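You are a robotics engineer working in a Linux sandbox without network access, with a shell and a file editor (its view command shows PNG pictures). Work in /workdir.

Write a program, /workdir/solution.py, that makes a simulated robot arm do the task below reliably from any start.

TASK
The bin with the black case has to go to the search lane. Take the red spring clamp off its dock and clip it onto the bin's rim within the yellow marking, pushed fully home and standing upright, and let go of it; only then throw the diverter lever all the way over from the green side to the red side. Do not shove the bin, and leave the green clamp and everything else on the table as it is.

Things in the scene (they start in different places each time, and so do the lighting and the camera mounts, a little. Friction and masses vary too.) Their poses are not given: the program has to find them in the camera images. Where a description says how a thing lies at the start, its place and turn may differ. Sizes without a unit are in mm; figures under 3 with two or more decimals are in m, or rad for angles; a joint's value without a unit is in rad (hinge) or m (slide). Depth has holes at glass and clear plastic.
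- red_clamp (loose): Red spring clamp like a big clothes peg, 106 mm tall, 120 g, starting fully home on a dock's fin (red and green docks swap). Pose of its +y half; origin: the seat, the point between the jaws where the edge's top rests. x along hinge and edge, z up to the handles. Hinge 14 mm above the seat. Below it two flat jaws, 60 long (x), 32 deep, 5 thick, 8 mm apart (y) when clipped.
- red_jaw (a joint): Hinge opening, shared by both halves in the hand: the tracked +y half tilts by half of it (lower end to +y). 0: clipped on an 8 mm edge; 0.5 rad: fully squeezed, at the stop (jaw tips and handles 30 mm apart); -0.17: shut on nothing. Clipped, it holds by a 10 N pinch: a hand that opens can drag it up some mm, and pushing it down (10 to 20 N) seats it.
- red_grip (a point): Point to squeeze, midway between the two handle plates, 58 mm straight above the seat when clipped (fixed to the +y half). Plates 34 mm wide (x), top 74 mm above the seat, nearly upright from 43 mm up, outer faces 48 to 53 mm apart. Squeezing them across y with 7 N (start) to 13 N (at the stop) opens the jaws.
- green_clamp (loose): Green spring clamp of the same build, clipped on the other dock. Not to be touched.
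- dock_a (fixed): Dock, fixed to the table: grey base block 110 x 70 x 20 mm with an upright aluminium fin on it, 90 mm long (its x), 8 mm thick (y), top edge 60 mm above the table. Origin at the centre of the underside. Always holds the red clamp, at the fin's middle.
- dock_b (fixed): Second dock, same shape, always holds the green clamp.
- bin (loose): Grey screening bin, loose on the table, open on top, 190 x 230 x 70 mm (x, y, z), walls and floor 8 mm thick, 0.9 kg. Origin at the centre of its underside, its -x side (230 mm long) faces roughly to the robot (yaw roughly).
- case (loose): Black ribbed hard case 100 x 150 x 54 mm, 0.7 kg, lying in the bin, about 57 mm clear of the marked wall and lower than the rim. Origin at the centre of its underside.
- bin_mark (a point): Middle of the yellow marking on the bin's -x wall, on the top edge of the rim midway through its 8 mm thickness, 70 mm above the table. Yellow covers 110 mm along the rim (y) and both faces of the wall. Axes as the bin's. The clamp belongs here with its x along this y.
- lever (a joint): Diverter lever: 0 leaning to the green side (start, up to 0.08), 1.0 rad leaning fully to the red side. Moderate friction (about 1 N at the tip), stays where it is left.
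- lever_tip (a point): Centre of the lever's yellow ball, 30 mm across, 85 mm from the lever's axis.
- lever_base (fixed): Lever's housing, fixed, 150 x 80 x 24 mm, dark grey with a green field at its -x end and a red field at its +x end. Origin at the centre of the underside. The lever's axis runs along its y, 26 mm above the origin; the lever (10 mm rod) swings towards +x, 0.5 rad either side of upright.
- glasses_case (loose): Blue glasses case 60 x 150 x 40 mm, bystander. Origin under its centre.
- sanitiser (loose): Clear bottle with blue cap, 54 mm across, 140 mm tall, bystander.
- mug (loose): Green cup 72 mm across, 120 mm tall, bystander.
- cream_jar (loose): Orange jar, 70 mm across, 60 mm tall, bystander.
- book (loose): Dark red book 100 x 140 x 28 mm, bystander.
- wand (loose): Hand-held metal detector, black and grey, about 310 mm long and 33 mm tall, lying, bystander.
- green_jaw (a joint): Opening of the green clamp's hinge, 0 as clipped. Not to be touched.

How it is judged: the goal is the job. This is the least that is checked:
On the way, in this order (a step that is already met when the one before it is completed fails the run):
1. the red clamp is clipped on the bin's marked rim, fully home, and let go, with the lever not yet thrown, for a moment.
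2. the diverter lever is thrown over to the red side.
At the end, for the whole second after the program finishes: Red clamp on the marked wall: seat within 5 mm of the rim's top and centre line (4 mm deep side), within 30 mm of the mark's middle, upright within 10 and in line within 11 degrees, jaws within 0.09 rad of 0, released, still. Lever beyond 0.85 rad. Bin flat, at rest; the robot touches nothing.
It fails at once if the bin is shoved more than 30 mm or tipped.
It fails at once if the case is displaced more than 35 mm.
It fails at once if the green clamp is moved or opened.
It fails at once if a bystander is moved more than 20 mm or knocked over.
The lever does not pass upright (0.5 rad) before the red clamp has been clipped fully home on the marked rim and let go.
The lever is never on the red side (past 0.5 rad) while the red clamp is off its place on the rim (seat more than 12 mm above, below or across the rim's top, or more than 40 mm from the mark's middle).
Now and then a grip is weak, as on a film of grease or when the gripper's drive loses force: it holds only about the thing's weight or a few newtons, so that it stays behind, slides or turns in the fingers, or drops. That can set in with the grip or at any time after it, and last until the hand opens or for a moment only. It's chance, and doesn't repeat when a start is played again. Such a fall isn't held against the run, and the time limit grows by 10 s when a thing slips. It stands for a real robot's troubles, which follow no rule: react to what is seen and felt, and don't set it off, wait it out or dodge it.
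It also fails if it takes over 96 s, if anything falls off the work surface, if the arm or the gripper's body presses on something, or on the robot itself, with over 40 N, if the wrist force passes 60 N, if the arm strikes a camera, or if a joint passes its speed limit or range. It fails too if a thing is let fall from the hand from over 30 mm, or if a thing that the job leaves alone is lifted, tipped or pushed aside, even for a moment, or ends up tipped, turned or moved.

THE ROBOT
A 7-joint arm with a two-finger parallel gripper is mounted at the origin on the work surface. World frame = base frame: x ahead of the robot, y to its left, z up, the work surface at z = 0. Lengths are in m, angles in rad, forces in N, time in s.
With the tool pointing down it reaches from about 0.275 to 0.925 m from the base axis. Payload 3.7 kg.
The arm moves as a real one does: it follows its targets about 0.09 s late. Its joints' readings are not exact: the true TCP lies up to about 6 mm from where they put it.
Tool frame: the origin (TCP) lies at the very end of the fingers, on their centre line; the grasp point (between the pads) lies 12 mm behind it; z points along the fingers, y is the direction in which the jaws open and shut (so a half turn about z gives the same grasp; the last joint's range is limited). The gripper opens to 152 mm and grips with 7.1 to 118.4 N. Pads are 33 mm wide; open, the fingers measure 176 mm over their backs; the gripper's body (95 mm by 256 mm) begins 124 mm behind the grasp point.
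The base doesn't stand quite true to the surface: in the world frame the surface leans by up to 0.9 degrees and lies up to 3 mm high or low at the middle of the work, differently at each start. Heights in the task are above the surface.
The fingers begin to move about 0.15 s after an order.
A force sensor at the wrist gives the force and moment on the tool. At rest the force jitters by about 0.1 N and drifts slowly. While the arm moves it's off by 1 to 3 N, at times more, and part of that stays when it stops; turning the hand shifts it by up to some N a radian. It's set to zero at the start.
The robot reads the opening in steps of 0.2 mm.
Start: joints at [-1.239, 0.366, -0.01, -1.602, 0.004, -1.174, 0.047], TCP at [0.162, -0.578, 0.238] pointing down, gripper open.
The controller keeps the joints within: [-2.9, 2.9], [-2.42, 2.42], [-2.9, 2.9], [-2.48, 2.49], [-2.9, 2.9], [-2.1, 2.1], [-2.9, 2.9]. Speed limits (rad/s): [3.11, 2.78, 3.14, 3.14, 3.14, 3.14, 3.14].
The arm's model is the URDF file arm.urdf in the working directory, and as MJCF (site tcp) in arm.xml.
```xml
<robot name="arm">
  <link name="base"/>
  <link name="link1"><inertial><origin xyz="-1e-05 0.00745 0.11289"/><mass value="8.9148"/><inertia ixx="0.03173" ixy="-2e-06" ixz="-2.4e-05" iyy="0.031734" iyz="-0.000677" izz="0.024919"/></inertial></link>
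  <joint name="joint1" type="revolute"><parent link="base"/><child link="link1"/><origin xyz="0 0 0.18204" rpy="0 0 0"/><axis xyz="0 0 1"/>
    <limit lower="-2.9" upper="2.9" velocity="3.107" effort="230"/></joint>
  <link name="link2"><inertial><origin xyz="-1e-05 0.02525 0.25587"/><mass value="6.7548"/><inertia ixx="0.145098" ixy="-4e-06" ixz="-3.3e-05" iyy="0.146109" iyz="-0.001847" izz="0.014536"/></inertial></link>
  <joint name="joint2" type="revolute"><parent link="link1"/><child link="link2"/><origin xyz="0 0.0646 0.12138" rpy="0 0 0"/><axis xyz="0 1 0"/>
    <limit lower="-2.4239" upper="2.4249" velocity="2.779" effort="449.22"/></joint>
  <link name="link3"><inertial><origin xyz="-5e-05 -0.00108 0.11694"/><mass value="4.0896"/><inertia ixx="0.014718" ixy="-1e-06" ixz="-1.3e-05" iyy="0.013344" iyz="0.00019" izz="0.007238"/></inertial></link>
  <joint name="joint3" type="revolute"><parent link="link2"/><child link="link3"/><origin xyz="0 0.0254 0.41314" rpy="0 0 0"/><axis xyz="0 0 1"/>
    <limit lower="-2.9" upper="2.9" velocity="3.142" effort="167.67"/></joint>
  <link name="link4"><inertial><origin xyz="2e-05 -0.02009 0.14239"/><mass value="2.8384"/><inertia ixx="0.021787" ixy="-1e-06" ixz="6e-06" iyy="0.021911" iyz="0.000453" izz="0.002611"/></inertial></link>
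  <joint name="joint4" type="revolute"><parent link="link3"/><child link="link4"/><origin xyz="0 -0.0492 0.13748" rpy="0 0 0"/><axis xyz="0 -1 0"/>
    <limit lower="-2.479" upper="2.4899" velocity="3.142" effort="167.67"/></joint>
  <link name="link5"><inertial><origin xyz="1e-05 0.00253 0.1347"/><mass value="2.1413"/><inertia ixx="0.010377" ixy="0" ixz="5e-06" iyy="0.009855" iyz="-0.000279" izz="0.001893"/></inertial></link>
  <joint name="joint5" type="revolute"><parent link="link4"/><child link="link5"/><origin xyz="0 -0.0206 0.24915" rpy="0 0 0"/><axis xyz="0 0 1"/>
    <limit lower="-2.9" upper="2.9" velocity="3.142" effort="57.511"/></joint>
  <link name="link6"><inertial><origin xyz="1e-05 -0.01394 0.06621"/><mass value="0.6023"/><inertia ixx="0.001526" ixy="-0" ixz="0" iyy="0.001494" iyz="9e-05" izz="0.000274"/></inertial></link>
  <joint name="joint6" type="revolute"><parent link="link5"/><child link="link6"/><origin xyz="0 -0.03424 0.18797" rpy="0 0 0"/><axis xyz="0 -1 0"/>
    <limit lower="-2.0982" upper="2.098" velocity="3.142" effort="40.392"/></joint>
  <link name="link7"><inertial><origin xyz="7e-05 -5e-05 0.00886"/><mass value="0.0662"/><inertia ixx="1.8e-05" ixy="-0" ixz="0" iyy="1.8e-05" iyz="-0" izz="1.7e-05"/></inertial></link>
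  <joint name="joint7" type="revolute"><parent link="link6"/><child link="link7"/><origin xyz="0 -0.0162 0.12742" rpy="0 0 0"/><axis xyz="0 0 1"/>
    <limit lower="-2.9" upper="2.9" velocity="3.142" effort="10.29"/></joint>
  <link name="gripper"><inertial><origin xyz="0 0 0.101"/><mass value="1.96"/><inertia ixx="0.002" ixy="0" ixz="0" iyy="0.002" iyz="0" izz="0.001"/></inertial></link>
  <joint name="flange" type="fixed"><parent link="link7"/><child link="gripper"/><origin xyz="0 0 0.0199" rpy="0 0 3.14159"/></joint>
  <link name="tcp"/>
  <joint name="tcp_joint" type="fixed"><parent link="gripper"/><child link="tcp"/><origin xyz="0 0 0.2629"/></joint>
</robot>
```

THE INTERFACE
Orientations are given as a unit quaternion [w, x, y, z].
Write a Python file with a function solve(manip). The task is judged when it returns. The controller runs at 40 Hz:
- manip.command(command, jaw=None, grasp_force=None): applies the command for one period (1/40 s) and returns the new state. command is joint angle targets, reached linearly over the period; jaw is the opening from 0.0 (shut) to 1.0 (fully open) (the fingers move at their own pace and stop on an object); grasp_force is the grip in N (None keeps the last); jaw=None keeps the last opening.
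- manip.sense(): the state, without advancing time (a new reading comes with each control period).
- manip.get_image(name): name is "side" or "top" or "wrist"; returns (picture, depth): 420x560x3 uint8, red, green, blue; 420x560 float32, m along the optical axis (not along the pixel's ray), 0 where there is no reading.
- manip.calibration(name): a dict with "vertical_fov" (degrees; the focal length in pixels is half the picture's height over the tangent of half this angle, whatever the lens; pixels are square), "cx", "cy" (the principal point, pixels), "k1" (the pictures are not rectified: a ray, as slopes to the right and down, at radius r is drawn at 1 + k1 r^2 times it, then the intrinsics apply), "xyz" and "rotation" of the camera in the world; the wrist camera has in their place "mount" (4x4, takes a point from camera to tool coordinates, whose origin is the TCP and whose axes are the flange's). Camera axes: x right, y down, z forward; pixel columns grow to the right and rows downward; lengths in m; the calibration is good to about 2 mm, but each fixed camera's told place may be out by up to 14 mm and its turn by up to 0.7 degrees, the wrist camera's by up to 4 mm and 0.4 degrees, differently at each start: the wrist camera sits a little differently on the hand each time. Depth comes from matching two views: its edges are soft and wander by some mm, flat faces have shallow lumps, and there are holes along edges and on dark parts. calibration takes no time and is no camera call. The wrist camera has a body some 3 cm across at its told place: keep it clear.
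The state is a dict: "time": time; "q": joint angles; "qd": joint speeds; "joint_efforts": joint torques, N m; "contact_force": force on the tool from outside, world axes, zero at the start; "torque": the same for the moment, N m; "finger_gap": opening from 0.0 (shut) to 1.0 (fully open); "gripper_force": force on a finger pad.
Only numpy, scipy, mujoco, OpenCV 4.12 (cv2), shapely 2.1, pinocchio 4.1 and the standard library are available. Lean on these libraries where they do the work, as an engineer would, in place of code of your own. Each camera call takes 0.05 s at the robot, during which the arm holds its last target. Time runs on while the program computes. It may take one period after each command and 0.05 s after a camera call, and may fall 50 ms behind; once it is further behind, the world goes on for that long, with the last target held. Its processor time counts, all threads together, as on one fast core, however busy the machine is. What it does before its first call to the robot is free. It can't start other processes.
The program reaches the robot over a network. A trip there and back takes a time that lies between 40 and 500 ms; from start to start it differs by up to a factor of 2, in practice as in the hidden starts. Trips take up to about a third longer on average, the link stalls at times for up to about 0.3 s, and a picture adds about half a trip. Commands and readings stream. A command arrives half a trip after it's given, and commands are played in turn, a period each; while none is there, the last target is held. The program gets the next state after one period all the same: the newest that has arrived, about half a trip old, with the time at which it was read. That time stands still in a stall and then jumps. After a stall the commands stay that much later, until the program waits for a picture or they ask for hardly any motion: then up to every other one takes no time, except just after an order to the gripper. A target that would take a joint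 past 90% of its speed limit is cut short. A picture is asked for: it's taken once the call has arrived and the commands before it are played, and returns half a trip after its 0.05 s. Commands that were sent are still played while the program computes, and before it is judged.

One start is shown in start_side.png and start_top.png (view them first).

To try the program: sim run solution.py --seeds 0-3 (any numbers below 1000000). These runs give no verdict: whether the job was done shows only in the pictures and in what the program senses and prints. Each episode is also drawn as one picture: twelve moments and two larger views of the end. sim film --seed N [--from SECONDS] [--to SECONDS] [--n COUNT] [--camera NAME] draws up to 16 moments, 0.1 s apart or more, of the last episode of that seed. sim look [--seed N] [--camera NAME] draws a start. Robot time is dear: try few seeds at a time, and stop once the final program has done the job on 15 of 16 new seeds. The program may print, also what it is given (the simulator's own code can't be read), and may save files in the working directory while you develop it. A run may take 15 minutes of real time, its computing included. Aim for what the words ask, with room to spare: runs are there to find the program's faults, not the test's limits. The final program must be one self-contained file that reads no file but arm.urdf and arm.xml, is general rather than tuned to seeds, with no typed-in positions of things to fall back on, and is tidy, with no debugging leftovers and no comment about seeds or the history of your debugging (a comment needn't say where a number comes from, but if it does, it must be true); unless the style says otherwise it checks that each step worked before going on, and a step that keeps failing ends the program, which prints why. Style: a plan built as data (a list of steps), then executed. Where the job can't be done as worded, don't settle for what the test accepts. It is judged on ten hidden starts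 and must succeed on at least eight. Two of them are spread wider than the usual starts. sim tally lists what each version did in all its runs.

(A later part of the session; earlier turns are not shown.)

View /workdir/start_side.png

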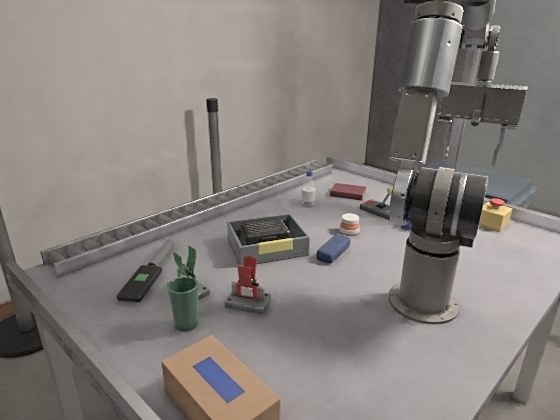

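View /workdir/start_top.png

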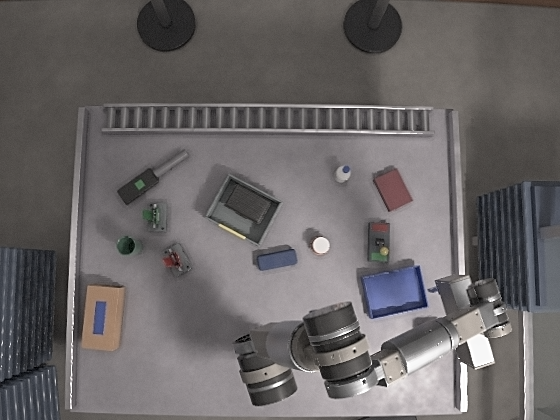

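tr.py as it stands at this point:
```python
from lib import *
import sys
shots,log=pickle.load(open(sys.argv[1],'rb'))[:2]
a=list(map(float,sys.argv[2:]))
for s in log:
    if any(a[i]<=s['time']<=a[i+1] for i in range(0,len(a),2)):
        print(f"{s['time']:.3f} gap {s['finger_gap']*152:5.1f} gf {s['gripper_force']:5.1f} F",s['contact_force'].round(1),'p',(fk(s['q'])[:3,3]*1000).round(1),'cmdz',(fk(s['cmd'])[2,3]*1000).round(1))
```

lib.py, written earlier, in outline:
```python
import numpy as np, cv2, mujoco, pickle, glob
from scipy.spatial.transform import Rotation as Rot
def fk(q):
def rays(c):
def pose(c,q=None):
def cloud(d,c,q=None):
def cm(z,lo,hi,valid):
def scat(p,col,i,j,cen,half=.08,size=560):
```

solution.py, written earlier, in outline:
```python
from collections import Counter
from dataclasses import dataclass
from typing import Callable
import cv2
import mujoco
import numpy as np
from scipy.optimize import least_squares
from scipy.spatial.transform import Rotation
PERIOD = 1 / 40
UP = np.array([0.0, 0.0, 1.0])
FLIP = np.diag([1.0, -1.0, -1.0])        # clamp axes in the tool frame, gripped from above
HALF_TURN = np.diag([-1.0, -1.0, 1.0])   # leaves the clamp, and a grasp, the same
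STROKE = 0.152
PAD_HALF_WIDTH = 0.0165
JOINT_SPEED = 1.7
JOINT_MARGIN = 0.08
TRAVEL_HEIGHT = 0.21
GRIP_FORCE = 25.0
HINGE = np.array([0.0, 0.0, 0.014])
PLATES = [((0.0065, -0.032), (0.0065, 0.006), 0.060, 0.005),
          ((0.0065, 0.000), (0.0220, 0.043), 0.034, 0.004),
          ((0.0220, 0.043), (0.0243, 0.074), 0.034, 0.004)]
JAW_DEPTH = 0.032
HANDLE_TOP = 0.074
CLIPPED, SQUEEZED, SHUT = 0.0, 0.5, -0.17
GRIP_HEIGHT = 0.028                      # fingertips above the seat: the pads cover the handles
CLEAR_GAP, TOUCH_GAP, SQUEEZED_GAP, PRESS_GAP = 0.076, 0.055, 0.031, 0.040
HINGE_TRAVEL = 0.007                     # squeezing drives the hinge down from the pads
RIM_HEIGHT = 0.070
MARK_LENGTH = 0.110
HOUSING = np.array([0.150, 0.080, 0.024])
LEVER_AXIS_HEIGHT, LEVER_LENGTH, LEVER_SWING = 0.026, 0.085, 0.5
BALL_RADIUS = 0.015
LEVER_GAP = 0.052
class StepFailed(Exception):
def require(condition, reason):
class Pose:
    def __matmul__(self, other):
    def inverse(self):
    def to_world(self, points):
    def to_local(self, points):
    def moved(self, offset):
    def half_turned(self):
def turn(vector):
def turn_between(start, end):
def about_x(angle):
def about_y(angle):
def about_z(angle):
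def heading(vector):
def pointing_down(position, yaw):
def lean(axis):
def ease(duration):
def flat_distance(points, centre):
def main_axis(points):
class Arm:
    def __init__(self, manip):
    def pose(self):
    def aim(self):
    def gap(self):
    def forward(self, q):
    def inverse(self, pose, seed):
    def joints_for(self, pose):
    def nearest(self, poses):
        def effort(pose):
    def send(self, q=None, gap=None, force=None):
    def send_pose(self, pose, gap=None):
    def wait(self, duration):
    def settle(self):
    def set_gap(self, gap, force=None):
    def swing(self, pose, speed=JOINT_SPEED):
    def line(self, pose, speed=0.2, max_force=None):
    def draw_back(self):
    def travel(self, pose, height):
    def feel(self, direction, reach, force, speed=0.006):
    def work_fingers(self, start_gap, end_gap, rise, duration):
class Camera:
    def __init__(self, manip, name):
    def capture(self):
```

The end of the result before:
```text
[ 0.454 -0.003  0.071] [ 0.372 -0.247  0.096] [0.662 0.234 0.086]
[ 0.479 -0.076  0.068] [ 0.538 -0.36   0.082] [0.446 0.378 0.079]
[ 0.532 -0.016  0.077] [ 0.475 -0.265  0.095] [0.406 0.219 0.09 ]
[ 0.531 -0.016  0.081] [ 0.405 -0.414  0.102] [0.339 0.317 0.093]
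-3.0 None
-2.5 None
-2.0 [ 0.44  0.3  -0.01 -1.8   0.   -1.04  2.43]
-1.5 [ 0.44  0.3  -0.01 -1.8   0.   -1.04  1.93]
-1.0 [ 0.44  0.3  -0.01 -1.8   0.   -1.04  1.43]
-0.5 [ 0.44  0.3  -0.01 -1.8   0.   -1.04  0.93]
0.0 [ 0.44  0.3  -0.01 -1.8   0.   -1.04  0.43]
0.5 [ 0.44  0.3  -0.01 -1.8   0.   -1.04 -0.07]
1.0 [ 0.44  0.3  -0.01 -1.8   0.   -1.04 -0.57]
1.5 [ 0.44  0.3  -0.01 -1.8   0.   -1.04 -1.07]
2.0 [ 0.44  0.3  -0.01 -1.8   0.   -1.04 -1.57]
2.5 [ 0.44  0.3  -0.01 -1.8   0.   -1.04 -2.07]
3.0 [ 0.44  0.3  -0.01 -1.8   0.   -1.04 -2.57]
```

```bash
cd /workdir; cat solution.py tail.py > dev.py; sim run dev.py --seeds 0-2
```

```text
seed 0: ran (36.48 s, 0.28 s of it while the program computed)
  peaks (forces smoothed over 0.04 s; joint_speed as a share of its limit): {'wrist_N': 34.42, 'joint_speed': 0.55}
  printed:
    d/r_1575306.pk
      0.0 s  survey the table
      0.1 s  centre the wrist camera
      0.7 s  locate the marking
      rim: -0.0 0.0 dz -0.1
      2.8 s  locate the clamp
      clamp [0.3246 0.301  0.0758] lean 1.2 0.01 0.73
      4.7 s  reach for the clamp
      7.8 s  squeeze the handles
      9.6 s  lift the clamp
      in hand: [ 1.8  0.  34.6] [ 0.2  0.1 -0.1] 0.51 0.75
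     10.8 s  carry it to the bin
     13.3 s  lower it onto the rim
      in hand: [ 2.   0.2 34.7] [ 0.1  0.2 -0.1] 0.51 0.77
      rim: -1.4 0.1 dz -0.8
     16.4 s  let it clip on
      rim: -0.3 -0.1 dz 0.1
      misfit 0.9 0.0 3.1 lean 0.7 skew 0.2 open -0.02 match 0.78
     19.0 s  press it home
     24.3 s  inspect the clamp
      rim: 0.4 -0.0 dz -0.3
      misfit 1.8 -0.2 2.0 lean 3.7 skew 0.4 open -0.03 match 0.78
     24.7 s  locate the lever
      lever 0.044 [-0.0373 -0.001   0.1021]
     26.6 s  throw the lever
     33.7 s  inspect the lever
      lever 0.990 [0.0397 0.0007 0.1006]
    Done: the clamp is home on the marked rim and the lever is on the red side.
seed 1: ran (11.52 s, 0.15 s of it while the program computed)
  peaks (forces smoothed over 0.04 s; joint_speed as a share of its limit): {'wrist_N': 23.87, 'joint_speed': 0.53}
  printed:
    d/r_1575299.pk
      0.0 s  survey the table
      0.1 s  centre the wrist camera
      0.7 s  locate the marking
      rim: 0.1 -0.1 dz 0.1
      2.8 s  locate the clamp
      clamp [0.4553 0.354  0.0681] lean 0.7 -0.03 0.80
      5.0 s  reach for the clamp
      7.8 s  squeeze the handles
      9.7 s  lift the clamp
             failed: the clamp is caught
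    Stopped: could not lift the clamp: the clamp is caught.
seed 2: ran (12.61 s, 0.12 s of it while the program computed)
  peaks (forces smoothed over 0.04 s; joint_speed as a share of its limit): {'wrist_N': 27.48, 'joint_speed': 0.54}
  printed:
    d/r_1575319.pk
      0.0 s  survey the table
      0.0 s  centre the wrist camera
      0.8 s  locate the marking
      rim: 0.1 0.2 dz 0.2
      3.2 s  locate the clamp
      clamp [0.385  0.2092 0.0704] lean 1.4 0.00 0.76
      5.7 s  reach for the clamp
      9.0 s  squeeze the handles
     10.8 s  lift the clamp
             failed: the clamp is caught
    Stopped: could not lift the clamp: the clamp is caught.
seed 0 drawn, picture: /workdir/pics/film_11_0.png
seed 1 drawn, picture: /workdir/pics/film_11_1.png
seed 2 drawn, picture: /workdir/pics/film_11_2.png
3 run
```

```bash
cd /workdir; python tr.py d/r_1575299.pk 8 10.6 | awk 'NR%2'; echo; python tr.py d/r_1575306.pk 8 10.2 15.3 17.6 20.5 23.3 28 33.3| awk 'NR%4==0'
```

```text
8.008 gap  76.0 gf   0.0 F [-1.6  5.7  0.4] p [456.2 353.8  94.6] cmdz 95.8
8.042 gap  76.0 gf   0.0 F [-1.6  5.5  0.4] p [456.2 353.8  94.6] cmdz 96.2
8.108 gap  75.2 gf   0.0 F [-1.5  5.6  0.2] p [456.2 353.9  94.6] cmdz 96.5
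8.158 gap  68.4 gf   0.0 F [-1.4  5.8  0.2] p [456.3 353.8  94.6] cmdz 96.9
8.208 gap  61.3 gf   0.0 F [-1.7  5.7  0.2] p [456.2 353.8  94.6] cmdz 97.2
8.242 gap  58.9 gf   0.0 F [-1.7  5.6  0.4] p [456.3 353.8  94.6] cmdz 97.6
8.308 gap  55.5 gf   0.0 F [-1.6  5.8  0.6] p [456.3 353.8  94.6] cmdz 97.9
8.358 gap  53.8 gf   0.0 F [-1.4  5.5  0.3] p [456.3 353.8  94.6] cmdz 98.3
8.392 gap  52.6 gf   1.1 F [-0.1  5.1  0.4] p [456.3 353.8  94.6] cmdz 98.6
8.458 gap  50.6 gf   8.3 F [-1.5  7.1 13. ] p [456.6 353.6  94.7] cmdz 99.0
8.508 gap  49.0 gf   9.3 F [-1.8  8.  16.8] p [456.5 353.3  94.8] cmdz 99.3
8.550 gap  47.6 gf   9.5 F [-1.6  8.5 18. ] p [456.4 353.2  94.8] cmdz 99.7
8.608 gap  45.8 gf   9.6 F [-1.1  8.5 16.9] p [456.2 353.   95.1] cmdz 100.0
8.658 gap  44.4 gf  12.6 F [ 0.4  6.3 14.7] p [456.3 352.9  95.4] cmdz 100.4
8.700 gap  43.2 gf  16.8 F [ 0.8  6.6 15.4] p [456.4 352.9  95.7] cmdz 100.7
8.750 gap  41.7 gf  19.8 F [ 2.3  6.9 20.6] p [456.6 352.8  96.1] cmdz 101.1
8.808 gap  39.9 gf  22.3 F [ 2.5  6.9 24.1] p [456.8 352.7  96.6] cmdz 101.4
8.858 gap  38.3 gf  22.5 F [ 1.7  6.7 24.3] p [457.1 352.5  97.1] cmdz 101.8
8.908 gap  36.7 gf  22.0 F [ 2.2  6.3 21.3] p [457.3 352.5  97.6] cmdz 102.1
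8.958 gap  35.1 gf  22.7 F [ 3.1  6.  22.7] p [457.5 352.4  98. ] cmdz 102.1
9.000 gap  33.9 gf  22.3 F [ 4.6  5.3 21.2] p [457.7 352.4  98.4] cmdz 102.1
9.058 gap  31.9 gf  23.1 F [ 5.4  4.5 22.1] p [458.  352.3  98.8] cmdz 102.1
9.108 gap  31.1 gf  25.0 F [ 4.7  5.3 17. ] p [458.1 352.2  99.1] cmdz 102.1
9.150 gap  31.1 gf  25.0 F [ 4.9  5.8 16.6] p [458.1 352.2  99.1] cmdz 102.1
9.183 gap  31.1 gf  25.0 F [ 4.9  5.6 16.5] p [458.1 352.1  99.1] cmdz 102.1
9.258 gap  31.1 gf  25.0 F [ 4.7  5.7 16.6] p [458.1 352.2  99.1] cmdz 102.1
9.300 gap  31.1 gf  25.0 F [ 4.8  5.7 16.6] p [458.1 352.1  99.1] cmdz 102.1
9.358 gap  31.1 gf  25.0 F [ 4.7  5.6 16.4] p [458.1 352.2  99.1] cmdz 102.1
9.400 gap  31.1 gf  25.0 F [ 4.8  5.6 16.3] p [458.1 352.2  99.1] cmdz 102.1
9.458 gap  31.1 gf  25.0 F [ 4.8  5.6 16.2] p [458.1 352.1  99.1] cmdz 102.1
9.508 gap  31.1 gf  25.0 F [ 4.7  5.6 16.4] p [458.1 352.2  99.1] cmdz 102.1
9.550 gap  31.1 gf  25.0 F [ 4.8  5.7 16.4] p [458.1 352.1  99.1] cmdz 102.1
9.608 gap  31.1 gf  25.0 F [ 4.7  5.7 16.5] p [458.1 352.2  99.1] cmdz 102.1
9.650 gap  31.1 gf  25.0 F [ 4.8  5.6 16.4] p [458.1 352.1  99.1] cmdz 102.1
9.700 gap  31.1 gf  25.0 F [ 4.7  5.7 16.5] p [458.1 352.2  99.1] cmdz 102.2
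9.758 gap  31.1 gf  25.0 F [ 4.6  5.6 16.5] p [458.1 352.2  99.1] cmdz 102.8
9.808 gap  31.1 gf  25.0 F [ 4.8  5.6 16.5] p [458.1 352.1  99.1] cmdz 104.1
9.858 gap  31.1 gf  25.0 F [ 4.7  5.8 16.5] p [458.1 352.2  99.1] cmdz 106.3
9.908 gap  31.1 gf  25.0 F [ 5.3  6.1 16.6] p [458.1 352.1  99.1] cmdz 109.5
9.950 gap  31.1 gf  25.0 F [ 4.9  6.2 14.4] p [457.7 351.8  99.2] cmdz 113.4
10.000 gap  31.1 gf  25.0 F [1.7 6.9 4.1] p [456.3 350.8  99.7] cmdz 118.0
10.058 gap  31.1 gf  25.0 F [-2.   5.1 -2. ] p [453.8 348.7 101. ] cmdz 113.6
10.108 gap  31.1 gf  25.0 F [-2.7  5.4 -1.9] p [453.1 348.2 104. ] cmdz 100.2

8.083 gap  73.4 gf   0.0 F [-4.1 -1.4 -0.3] p [325.8 303.1 100. ] cmdz 101.8
8.183 gap  59.9 gf   0.0 F [-4.2 -1.5 -0.2] p [325.8 303.1 100. ] cmdz 102.5
8.283 gap  54.9 gf   0.0 F [-4.3 -1.4 -0.3] p [325.8 303.1 100. ] cmdz 103.2
8.383 gap  51.6 gf   5.7 F [-4.6  1.5  4.4] p [325.8 303.2 100.1] cmdz 103.9
8.483 gap  48.4 gf   6.3 F [-4.   1.9  4.2] p [325.8 302.7 100.8] cmdz 104.6
8.517 gap  47.4 gf   6.1 F [-3.6  2.2  2.3] p [325.7 302.6 101.1] cmdz 105.3
8.683 gap  42.1 gf  13.6 F [-2.   1.2  5.4] p [325.1 301.6 102.5] cmdz 106.0
8.767 gap  40.1 gf  12.1 F [-3.4  1.1 -1.9] p [324.6 301.2 103.4] cmdz 106.7
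8.883 gap  37.7 gf  13.9 F [-4.9 -1.6 -1.7] p [324.3 300.9 104.5] cmdz 107.4
8.975 gap  34.9 gf  15.0 F [-4.9 -2.5 -0.9] p [324.6 301.3 105.5] cmdz 107.6
9.083 gap  31.5 gf  16.1 F [-5.6 -2.2 -1. ] p [325.4 302.1 106.7] cmdz 107.6
9.183 gap  31.1 gf  25.0 F [-4.9 -1.8 -1.1] p [325.8 302.5 107.4] cmdz 107.6
9.283 gap  31.1 gf  25.0 F [-4.8 -1.7 -1. ] p [326.3 302.5 107.5] cmdz 107.6
9.383 gap  31.1 gf  25.0 F [-4.7 -1.5 -1.2] p [326.4 302.5 107.6] cmdz 107.6
9.450 gap  31.1 gf  25.0 F [-4.9 -1.6 -1.2] p [326.4 302.5 107.6] cmdz 107.6
9.575 gap  31.1 gf  25.0 F [-4.8 -1.7 -1.3] p [326.4 302.6 107.6] cmdz 107.6
9.667 gap  31.1 gf  25.0 F [-5.1 -1.9 -1.1] p [326.5 302.6 107.6] cmdz 107.7
9.775 gap  31.1 gf  25.0 F [-5.  -1.9 -1.1] p [326.5 302.6 107.6] cmdz 109.5
9.883 gap  31.1 gf  25.0 F [-5.  -2.1 -1.9] p [326.6 302.8 108. ] cmdz 114.9
9.983 gap  31.1 gf  25.0 F [-5.9 -1.2 -2.7] p [326.1 302.4 111.3] cmdz 123.4
10.083 gap  31.1 gf  25.0 F [-4.3 -0.7 -1.9] p [326.1 302.6 118.6] cmdz 133.3
10.175 gap  31.1 gf  25.0 F [-5.  -0.7 -1.5] p [326.2 302.9 127.7] cmdz 142.3
15.383 gap  31.1 gf  25.0 F [ 2.  -1.4 -1.6] p [526.2 -19.6 117.2] cmdz 117.2
15.483 gap  31.1 gf  25.0 F [ 1.8 -1.1 -1.4] p [526.3 -19.6 117.1] cmdz 117.2
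15.583 gap  31.1 gf  25.0 F [ 2.  -1.2 -1.4] p [526.3 -19.6 117.1] cmdz 116.6
15.675 gap  31.1 gf  25.0 F [ 2.2 -1.3 -1.3] p [526.3 -19.6 117.1] cmdz 116.0
15.783 gap  31.1 gf  25.0 F [ 2.5 -0.8 -1.5] p [527.2 -19.6 117.1] cmdz 115.4
15.883 gap  31.1 gf  25.0 F [ 2.3 -0.7 -1.5] p [526.5 -19.6 116.1] cmdz 114.8
15.983 gap  31.1 gf  25.0 F [ 2.1 -0.5 -1.5] p [526.1 -19.6 114.9] cmdz 114.2
16.083 gap  31.1 gf  25.0 F [ 2.4 -0.9 -1.4] p [526.1 -19.6 114.2] cmdz 113.6
16.183 gap  31.1 gf  25.0 F [ 1.  -1.5  4.8] p [526.2 -19.7 113.9] cmdz 113.0
16.283 gap  31.1 gf  25.0 F [-0.1 -1.5 11. ] p [526.3 -19.7 113.7] cmdz 113.5
16.383 gap  31.1 gf  25.0 F [-0.1 -1.5 11.4] p [526.3 -19.7 113.7] cmdz 113.5
16.483 gap  31.1 gf  25.0 F [ 0.  -1.7 11.3] p [526.3 -19.7 113.7] cmdz 113.2
16.583 gap  31.3 gf  19.0 F [-0.  -1.4 10.4] p [526.3 -19.7 113.7] cmdz 112.7
16.683 gap  32.3 gf  16.8 F [ 0.4 -1.4  3. ] p [526.4 -19.7 113.6] cmdz 112.2
16.783 gap  34.7 gf  14.6 F [ 2.1 -0.7 -1.3] p [527.  -19.6 113.2] cmdz 111.6
16.883 gap  37.5 gf  13.9 F [ 3.2 -1.2  0.4] p [526.5 -19.6 112.2] cmdz 111.1
16.983 gap  40.5 gf  12.2 F [ 2.3 -1.1 -1.2] p [526.1 -19.7 111.4] cmdz 110.6
17.083 gap  43.4 gf   9.6 F [ 2.3 -1.2 -0.7] p [526.  -19.7 110.9] cmdz 110.1
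17.183 gap  46.4 gf   5.5 F [ 1.9 -1.  -1.1] p [526.2 -19.7 110.5] cmdz 109.5
17.283 gap  49.4 gf   5.1 F [ 2.1 -1.  -1.1] p [526.3 -19.7 110.1] cmdz 109.3
17.383 gap  52.4 gf   0.2 F [ 1.2 -0.4 -0.7] p [526.3 -19.7 109.6] cmdz 109.3
17.483 gap  54.6 gf   0.0 F [ 2.  -1.7 -0.6] p [526.1 -19.7 109.3] cmdz 109.3
17.583 gap  62.5 gf   0.0 F [ 1.4 -1.4 -0.1] p [526.1 -19.7 109.3] cmdz 109.3
20.575 gap  40.1 gf   0.0 F [ 2.4 -1.4 -0.2] p [525.3 -21.4 162.5] cmdz 162.0
20.675 gap  40.1 gf   0.0 F [ 2.7 -1.2 -0.6] p [525.9 -21.4 162.5] cmdz 161.4
20.775 gap  40.1 gf   0.0 F [ 1.9 -1.3 -0. ] p [526.2 -21.4 162.3] cmdz 160.8
20.875 gap  40.1 gf   0.0 F [ 2.2 -1.4 -0. ] p [525.5 -21.4 161.5] cmdz 160.2
20.975 gap  40.1 gf   0.0 F [ 2.4 -1.3 -0.5] p [525.4 -21.4 160.5] cmdz 159.6
21.075 gap  40.1 gf   0.0 F [ 2.4 -1.1 -0.3] p [525.4 -21.4 159.7] cmdz 159.0
21.175 gap  40.1 gf   0.0 F [ 1.9 -1.1  0.2] p [525.4 -21.4 159.1] cmdz 158.4
21.275 gap  40.1 gf   0.0 F [ 2.2 -0.6  0.3] p [525.5 -21.4 158.6] cmdz 157.8
21.375 gap  40.1 gf   0.0 F [ 1.8 -0.8  0.5] p [525.5 -21.4 158. ] cmdz 157.2
21.475 gap  40.1 gf   0.0 F [ 1.9 -0.7  0.2] p [525.5 -21.4 157.5] cmdz 156.6
21.575 gap  40.1 gf   0.0 F [ 2.1 -0.4 -0.3] p [525.5 -21.4 156.9] cmdz 156.0
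21.675 gap  40.1 gf   0.0 F [ 2.1 -0.7 -0.5] p [525.5 -21.4 156.3] cmdz 155.4
21.775 gap  40.1 gf   0.0 F [ 2.4 -0.4 -0.3] p [525.5 -21.4 155.7] cmdz 154.8
21.875 gap  40.1 gf   0.0 F [ 2.2 -1.  -0.2] p [525.5 -21.4 155.1] cmdz 154.2
21.967 gap  40.1 gf   0.0 F [ 2.  -0.6  0.1] p [525.5 -21.4 154.5] cmdz 153.6
22.075 gap  40.1 gf   0.0 F [ 2.  -1.   0.2] p [525.5 -21.4 153.9] cmdz 153.0
22.150 gap  40.1 gf   0.0 F [ 2.  -0.7 -0.3] p [525.5 -21.4 153.4] cmdz 152.4
22.150 gap  40.1 gf   0.0 F [ 2.  -0.7 -0.3] p [525.5 -21.4 153.4] cmdz 151.8
22.367 gap  40.1 gf   1.0 F [ 2.  -0.2  2. ] p [525.5 -21.4 152.5] cmdz 151.5
22.475 gap  40.1 gf   1.0 F [ 2.3 -0.5  1.9] p [525.5 -21.4 152.5] cmdz 150.9
22.575 gap  40.1 gf   1.9 F [ 0.6 -0.5  4.1] p [525.6 -21.4 152.5] cmdz 150.7
22.675 gap  40.1 gf   1.9 F [ 1.  -1.2  3.4] p [525.6 -21.4 151.9] cmdz 150.4
22.775 gap  40.1 gf   2.9 F [ 1.4 -0.9  4.7] p [525.5 -21.4 150.8] cmdz 149.8
22.867 gap  40.1 gf   6.6 F [ 1.2 -1.3 13. ] p [525.5 -21.5 150.7] cmdz 149.2
22.975 gap  40.1 gf   7.4 F [-0.9 -1.4 14.5] p [525.6 -21.5 150.7] cmdz 148.9
23.075 gap  40.1 gf   7.5 F [-1.7 -1.8 15.2] p [525.6 -21.5 150.7] cmdz 148.9
23.175 gap  40.1 gf  17.2 F [-3.5 -2.1 33.9] p [525.6 -21.6 150.5] cmdz 150.5
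23.267 gap  40.1 gf  17.1 F [-3.2 -2.1 33.7] p [525.6 -21.6 150.5] cmdz 150.5
28.067 gap  52.0 gf   0.0 F [ 0.7 -0.2  0.2] p [ 402.7 -420.7  156.2] cmdz 155.4
28.167 gap  52.0 gf   0.0 F [ 1.   0.4 -0.1] p [ 402.3 -420.4  155.7] cmdz 155.4
28.267 gap  52.0 gf   0.0 F [ 0.3  0.1 -0.5] p [ 402.1 -420.1  155.4] cmdz 155.2
28.358 gap  52.0 gf   0.0 F [0.7 0.1 0.2] p [ 402.  -420.   155.3] cmdz 153.6
28.417 gap  52.0 gf   0.0 F [0.3 0.  0.5] p [ 402.  -420.   155.1] cmdz 149.5
28.417 gap  52.0 gf   0.0 F [0.3 0.  0.5] p [ 402.  -420.   155.1] cmdz 142.8
28.417 gap  52.0 gf   0.0 F [0.3 0.  0.5] p [ 402.  -420.   155.1] cmdz 134.0
28.767 gap  52.0 gf   0.0 F [0.8 0.6 0.2] p [ 401.9 -420.   152. ] cmdz 124.1
28.867 gap  52.0 gf   0.0 F [-0.3 -0.3  0.9] p [ 401.9 -420.9  148.8] cmdz 114.4
28.967 gap  52.0 gf   0.0 F [1.7 1.1 1.5] p [ 401.6 -420.7  141.2] cmdz 106.1
29.067 gap  52.0 gf   0.0 F [ 1.6 -0.3  0.9] p [ 401.3 -420.5  131.3] cmdz 100.0
29.167 gap  52.0 gf   0.0 F [ 2.3 -1.2 -0. ] p [ 401.1 -420.4  121. ] cmdz 96.5
29.267 gap  52.0 gf   0.0 F [ 0.6 -0.7 -0.1] p [ 400.9 -420.3  111.4] cmdz 95.4
29.367 gap  52.0 gf   0.0 F [ 0.5 -1.   0.1] p [ 401.  -420.2  103.5] cmdz 95.4
29.467 gap  52.0 gf   0.0 F [ 0.9  0.4 -0.6] p [ 401.1 -420.    98.1] cmdz 95.4
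29.567 gap  52.0 gf   0.0 F [ 0.2 -0.1 -0.5] p [ 401.2 -420.1   95.6] cmdz 95.4
29.667 gap  52.0 gf   0.0 F [ 0.7 -0.1 -0.5] p [ 401.4 -420.2   95.2] cmdz 95.4
29.767 gap  52.0 gf   0.0 F [ 0.7  0.1 -0.4] p [ 401.4 -420.3   95.2] cmdz 95.4
29.867 gap  52.0 gf   0.0 F [ 0.6  0.1 -0.3] p [ 401.4 -420.2   95.2] cmdz 95.4
29.958 gap  52.0 gf   0.0 F [ 0.7  0.1 -0.3] p [ 401.4 -420.3   95.2] cmdz 95.4
30.067 gap  52.0 gf   0.0 F [ 0.7 -0.  -0.4] p [ 401.4 -420.2   95.2] cmdz 95.4
30.150 gap  52.0 gf   0.0 F [0.1 0.1 0.5] p [ 401.3 -420.1   94.7] cmdz 95.4
30.150 gap  52.0 gf   0.0 F [0.1 0.1 0.5] p [ 401.3 -420.1   94.7] cmdz 95.4
30.367 gap  52.0 gf   0.0 F [ 1.7 -0.6 -0.8] p [ 407.  -420.9   93.7] cmdz 95.4
30.467 gap  52.0 gf   0.0 F [-0.1 -0.2 -0.5] p [ 408.8 -420.1   94.5] cmdz 95.4
30.567 gap  52.0 gf   2.2 F [-5.  -2.7  5.6] p [ 414.9 -419.5   95.4] cmdz 95.4
30.667 gap  52.0 gf   1.4 F [-2.9 -0.6  3.5] p [ 423.1 -418.4   95.5] cmdz 95.4
30.767 gap  52.0 gf   1.0 F [-2.6  0.8  2.1] p [ 432.3 -417.5   95.3] cmdz 95.4
30.858 gap  52.0 gf   0.8 F [-1.8  0.3  1.8] p [ 440.7 -416.6   95.2] cmdz 95.4
30.950 gap  52.0 gf   0.7 F [-1.2 -0.6  2.9] p [ 449.  -415.7   95.2] cmdz 95.4
31.067 gap  52.0 gf   0.5 F [-1.  -0.5  1.3] p [ 458.9 -414.7   95.2] cmdz 95.4
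31.167 gap  52.0 gf   0.5 F [-0.1  0.1  0.3] p [ 466.4 -414.1   95.2] cmdz 95.4
31.267 gap  52.0 gf   0.5 F [ 0.3  0.5 -2.6] p [ 472.4 -413.5   95.1] cmdz 95.4
31.367 gap  52.0 gf   0.5 F [-0.7 -0.4 -1.3] p [ 476.9 -413.    95.1] cmdz 95.4
31.458 gap  52.0 gf   0.6 F [-0.8  0.3 -0.7] p [ 479.8 -412.7   95.1] cmdz 95.4
31.567 gap  52.0 gf   0.6 F [-0.5 -0.1 -0.9] p [ 481.5 -412.6   95.3] cmdz 95.4
31.667 gap  52.0 gf   0.5 F [-0.5  0.1 -1.1] p [ 482.  -412.7   95.4] cmdz 95.4
31.767 gap  52.0 gf   0.5 F [-0.5  0.2 -1.1] p [ 482.  -412.7   95.4] cmdz 95.4
31.817 gap  52.0 gf   0.5 F [-0.7 -0.1 -0.9] p [ 482.  -412.7   95.4] cmdz 95.4
31.817 gap  52.0 gf   0.5 F [-0.7 -0.1 -0.9] p [ 482.  -412.7   95.4] cmdz 95.4
32.067 gap  52.0 gf   0.1 F [ 0.3 -0.1 -0.3] p [ 483.6 -412.9   96.1] cmdz 95.4
32.167 gap  52.0 gf   0.4 F [-0.3 -0.5  1.1] p [ 484.3 -412.4   95.7] cmdz 95.4
32.267 gap  52.0 gf   0.4 F [-0.1 -1.   0.2] p [ 485.2 -412.    95.2] cmdz 95.4
32.350 gap  52.0 gf   0.5 F [-0.6 -1.1 -0.8] p [ 485.8 -411.8   95.1] cmdz 95.4
32.467 gap  52.0 gf   0.6 F [-0.8 -0.7 -0.9] p [ 486.5 -411.6   95.1] cmdz 95.4
32.567 gap  52.0 gf   0.6 F [-0.7 -0.5 -1.3] p [ 487.1 -411.5   95.1] cmdz 95.4
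32.667 gap  52.0 gf   0.6 F [-0.6 -0.7 -1.7] p [ 487.9 -411.5   95.2] cmdz 95.4
32.767 gap  52.0 gf   0.7 F [-0.5  0.  -1. ] p [ 488.7 -411.4   95.2] cmdz 95.4
32.858 gap  52.0 gf   0.7 F [-1.2 -0.  -1.4] p [ 489.5 -411.4   95.3] cmdz 95.4
32.967 gap  52.0 gf   1.5 F [-2.9 -0.7 -1.8] p [ 490.2 -411.4   95.3] cmdz 95.4
33.067 gap  52.0 gf   3.1 F [-5.7 -2.3 -0.3] p [ 490.4 -411.3   95.2] cmdz 95.4
33.167 gap  52.2 gf   4.4 F [-7.9 -3.5  0.6] p [ 490.5 -411.3   95.1] cmdz 95.4
33.267 gap  52.2 gf   5.7 F [-10.2  -5.    1.4] p [ 490.6 -411.2   95.1] cmdz 95.4
```

```bash
cd /workdir; cat > t6.py <<'E'
from lib import *
import sys
shots,log=pickle.load(open(sys.argv[1],'rb')); rows=[]
for i in map(int,sys.argv[2:]):
    tag,n,(im,d),c,st=shots[i]; print(st['time'])
    Q=(rays(c)*d[...,None])@c['mount'][:3,:3].T+c['mount'][:3,3]; Q[...,2]*=-1
    zc=-.06
    k=(d>0)&(abs(Q[...,0])<.06)&(abs(Q[...,1])<.03)&(abs(Q[...,2]-zc)<.07)
    rows.append(np.hstack([scat(Q[k],im[k],1,2,(0,zc),.06,600),scat(Q[k],im[k],0,2,(0,zc),.06,600),cv2.resize(im[130:310,190:370,::-1],(600,600),interpolation=0)]))
cv2.imwrite('m.png',np.vstack(rows))
E
python t6.py d/r_1575306.pk 7 8; sim film --seed 0 --from 21.5 --to 24.5 --n 6 --camera wrist
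```

View /workdir/m.png

```text
19.0
24.7
picture: /workdir/pics/part_0_0.png
```

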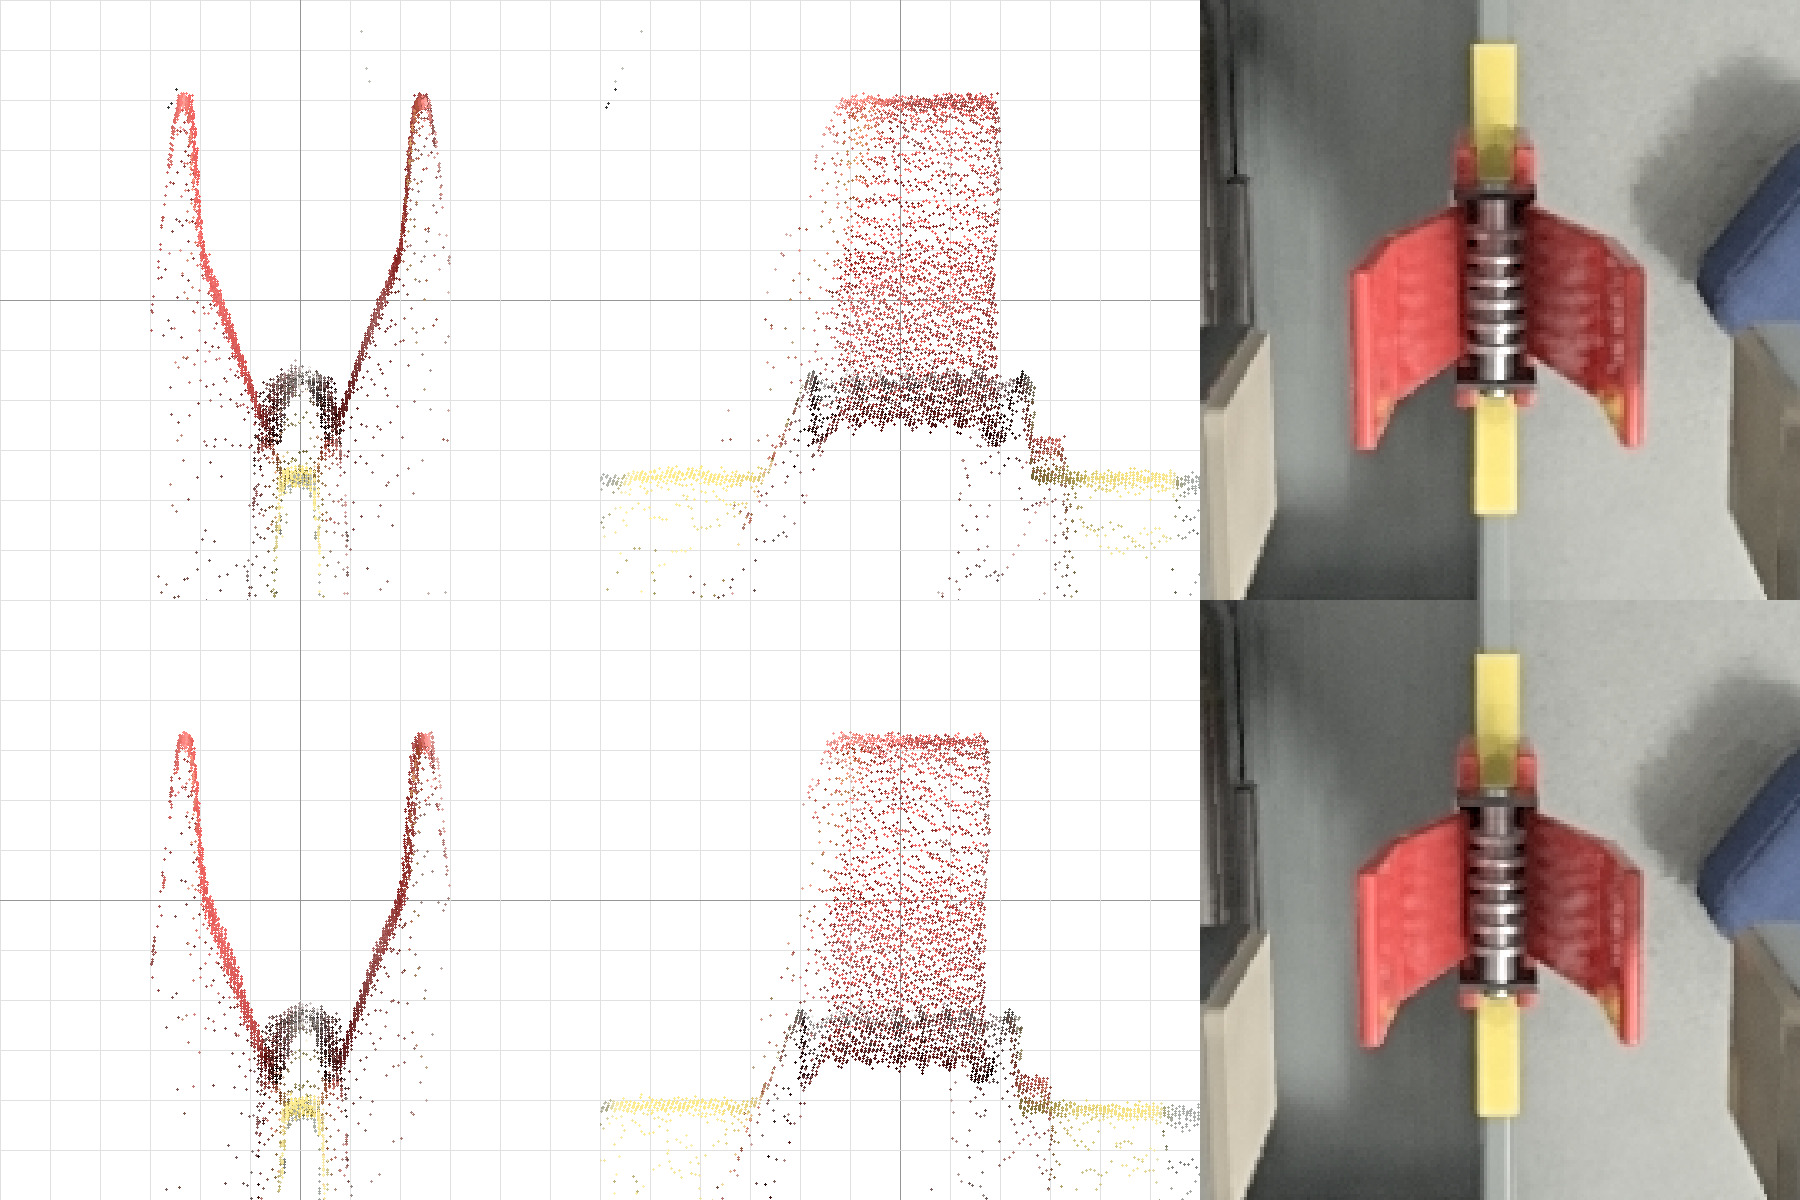

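```bash
cd /workdir; cat > t7.py <<'E'
from lib import *
import solution as S, time
class Fake:
    def __init__(s,sh): s.sh=sh
    def sense(s): return s.sh[4]
    def command(s,*a,**k): return s.sh[4]
    def calibration(s,n): return s.sh[3]
    def get_image(s,n): return s.sh[2]
def job(sh,dy=0):
    j=S.Job(Fake(sh)); j.wrist.mount.p[1]-=dy; return j
if __name__=='__main__':
  cases=[]
  for f,ids in [('d/r_1575306.pk',[3,4,8]),('d/r_1575299.pk',[3,4]),('d/r_1575319.pk',[3,4]),('d/p2_449.pk',[2,3,14]),('d/p1_339.pk',[4,5])]:
    shots,_=pickle.load(open(f,'rb'))
    for i in ids:
        j=job(shots[i]); v=j.look(); cases.append((v,v.points[v.red&(v.height>.05)&(S.flat_distance(v.points,j.arm.pose.p)<.06)],.07 if i>7 else .06))
  def ev(name):
    out=[];t=time.time()
    for v,p,h in cases:
        top=np.percentile(p[:,2],98); hd=p[p[:,2]>top-.02]; seat=np.append(hd.mean(0)[:2],top-.074)
        c=S.fit_clamp(p,v.eye,[S.Clamp(S.Pose(seat,S.about_z(y)),0) for y in np.arange(6)*np.pi/6])
        n=np.r_[-v.plane[:2],1]; out.append([(c.pose.p[2]-v.table(c.pose.p)-h)*1000,np.degrees(abs(c.pose.R[:,0]@n)),np.degrees(abs(c.pose.R[:,1]@n)),c.opening,c.match])
    out=np.array(out); print(name,'mean',out.mean(0).round(2),'sd',out.std(0).round(2),'max',abs(out).max(0).round(2),round((time.time()-t)/len(cases),2))
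  ev('base')
  for w in (.032,.031):
   for ky,ty,tz,ly in ((.022,.0243,.074,.0065),(.0215,.024,.074,.006),(.0215,.0238,.074,.005),(.021,.0235,.0735,.005)):
    S.PLATES=[((0.0065, -0.032), (0.0065, 0.006), 0.060, 0.005),((ly, 0.000), (ky, 0.043), w, 0.004),((ky, 0.043), (ty, tz), w, 0.004)]; ev((w,ky,ty,tz,ly))
E
python t7.py
```

```text
base mean [ 2.38  0.6   0.35 -0.02  0.8 ] sd [0.89 0.28 0.2  0.02 0.03] max [4.67 1.1  0.77 0.05 0.84] 0.14
(0.032, 0.022, 0.0243, 0.074, 0.0065) mean [ 2.53  0.76  0.39 -0.02  0.79] sd [1.11 0.67 0.2  0.02 0.03] max [5.15 2.66 0.82 0.05 0.84] 0.14
(0.032, 0.0215, 0.024, 0.074, 0.006) mean [ 0.92  0.51  0.25 -0.03  0.8 ] sd [0.8  0.28 0.15 0.01 0.03] max [3.2  1.07 0.46 0.04 0.84] 0.18
(0.032, 0.0215, 0.0238, 0.074, 0.005) mean [-0.02  0.39  0.27 -0.02  0.8 ] sd [0.26 0.29 0.17 0.01 0.03] max [0.67 1.1  0.56 0.04 0.84] 0.15
(0.032, 0.021, 0.0235, 0.0735, 0.005) mean [ 0.08  0.44  0.27 -0.04  0.79] sd [0.23 0.3  0.19 0.01 0.03] max [0.63 0.97 0.63 0.06 0.84] 0.15
(0.031, 0.022, 0.0243, 0.074, 0.0065) mean [ 2.5   0.63  0.39 -0.02  0.79] sd [1.15 0.43 0.19 0.02 0.03] max [5.23 1.49 0.8  0.05 0.83] 0.19
(0.031, 0.0215, 0.024, 0.074, 0.006) mean [ 0.92  0.55  0.24 -0.03  0.8 ] sd [0.75 0.36 0.15 0.01 0.03] max [2.83 1.47 0.44 0.04 0.84] 0.16
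(0.031, 0.0215, 0.0238, 0.074, 0.005) mean [-0.02  0.47  0.28 -0.02  0.8 ] sd [0.27 0.32 0.16 0.01 0.03] max [0.69 1.21 0.57 0.04 0.84] 0.17
(0.031, 0.021, 0.0235, 0.0735, 0.005) mean [ 0.1   0.5   0.28 -0.04  0.79] sd [0.24 0.34 0.19 0.01 0.03] max [0.67 1.18 0.63 0.06 0.84] 0.19
```

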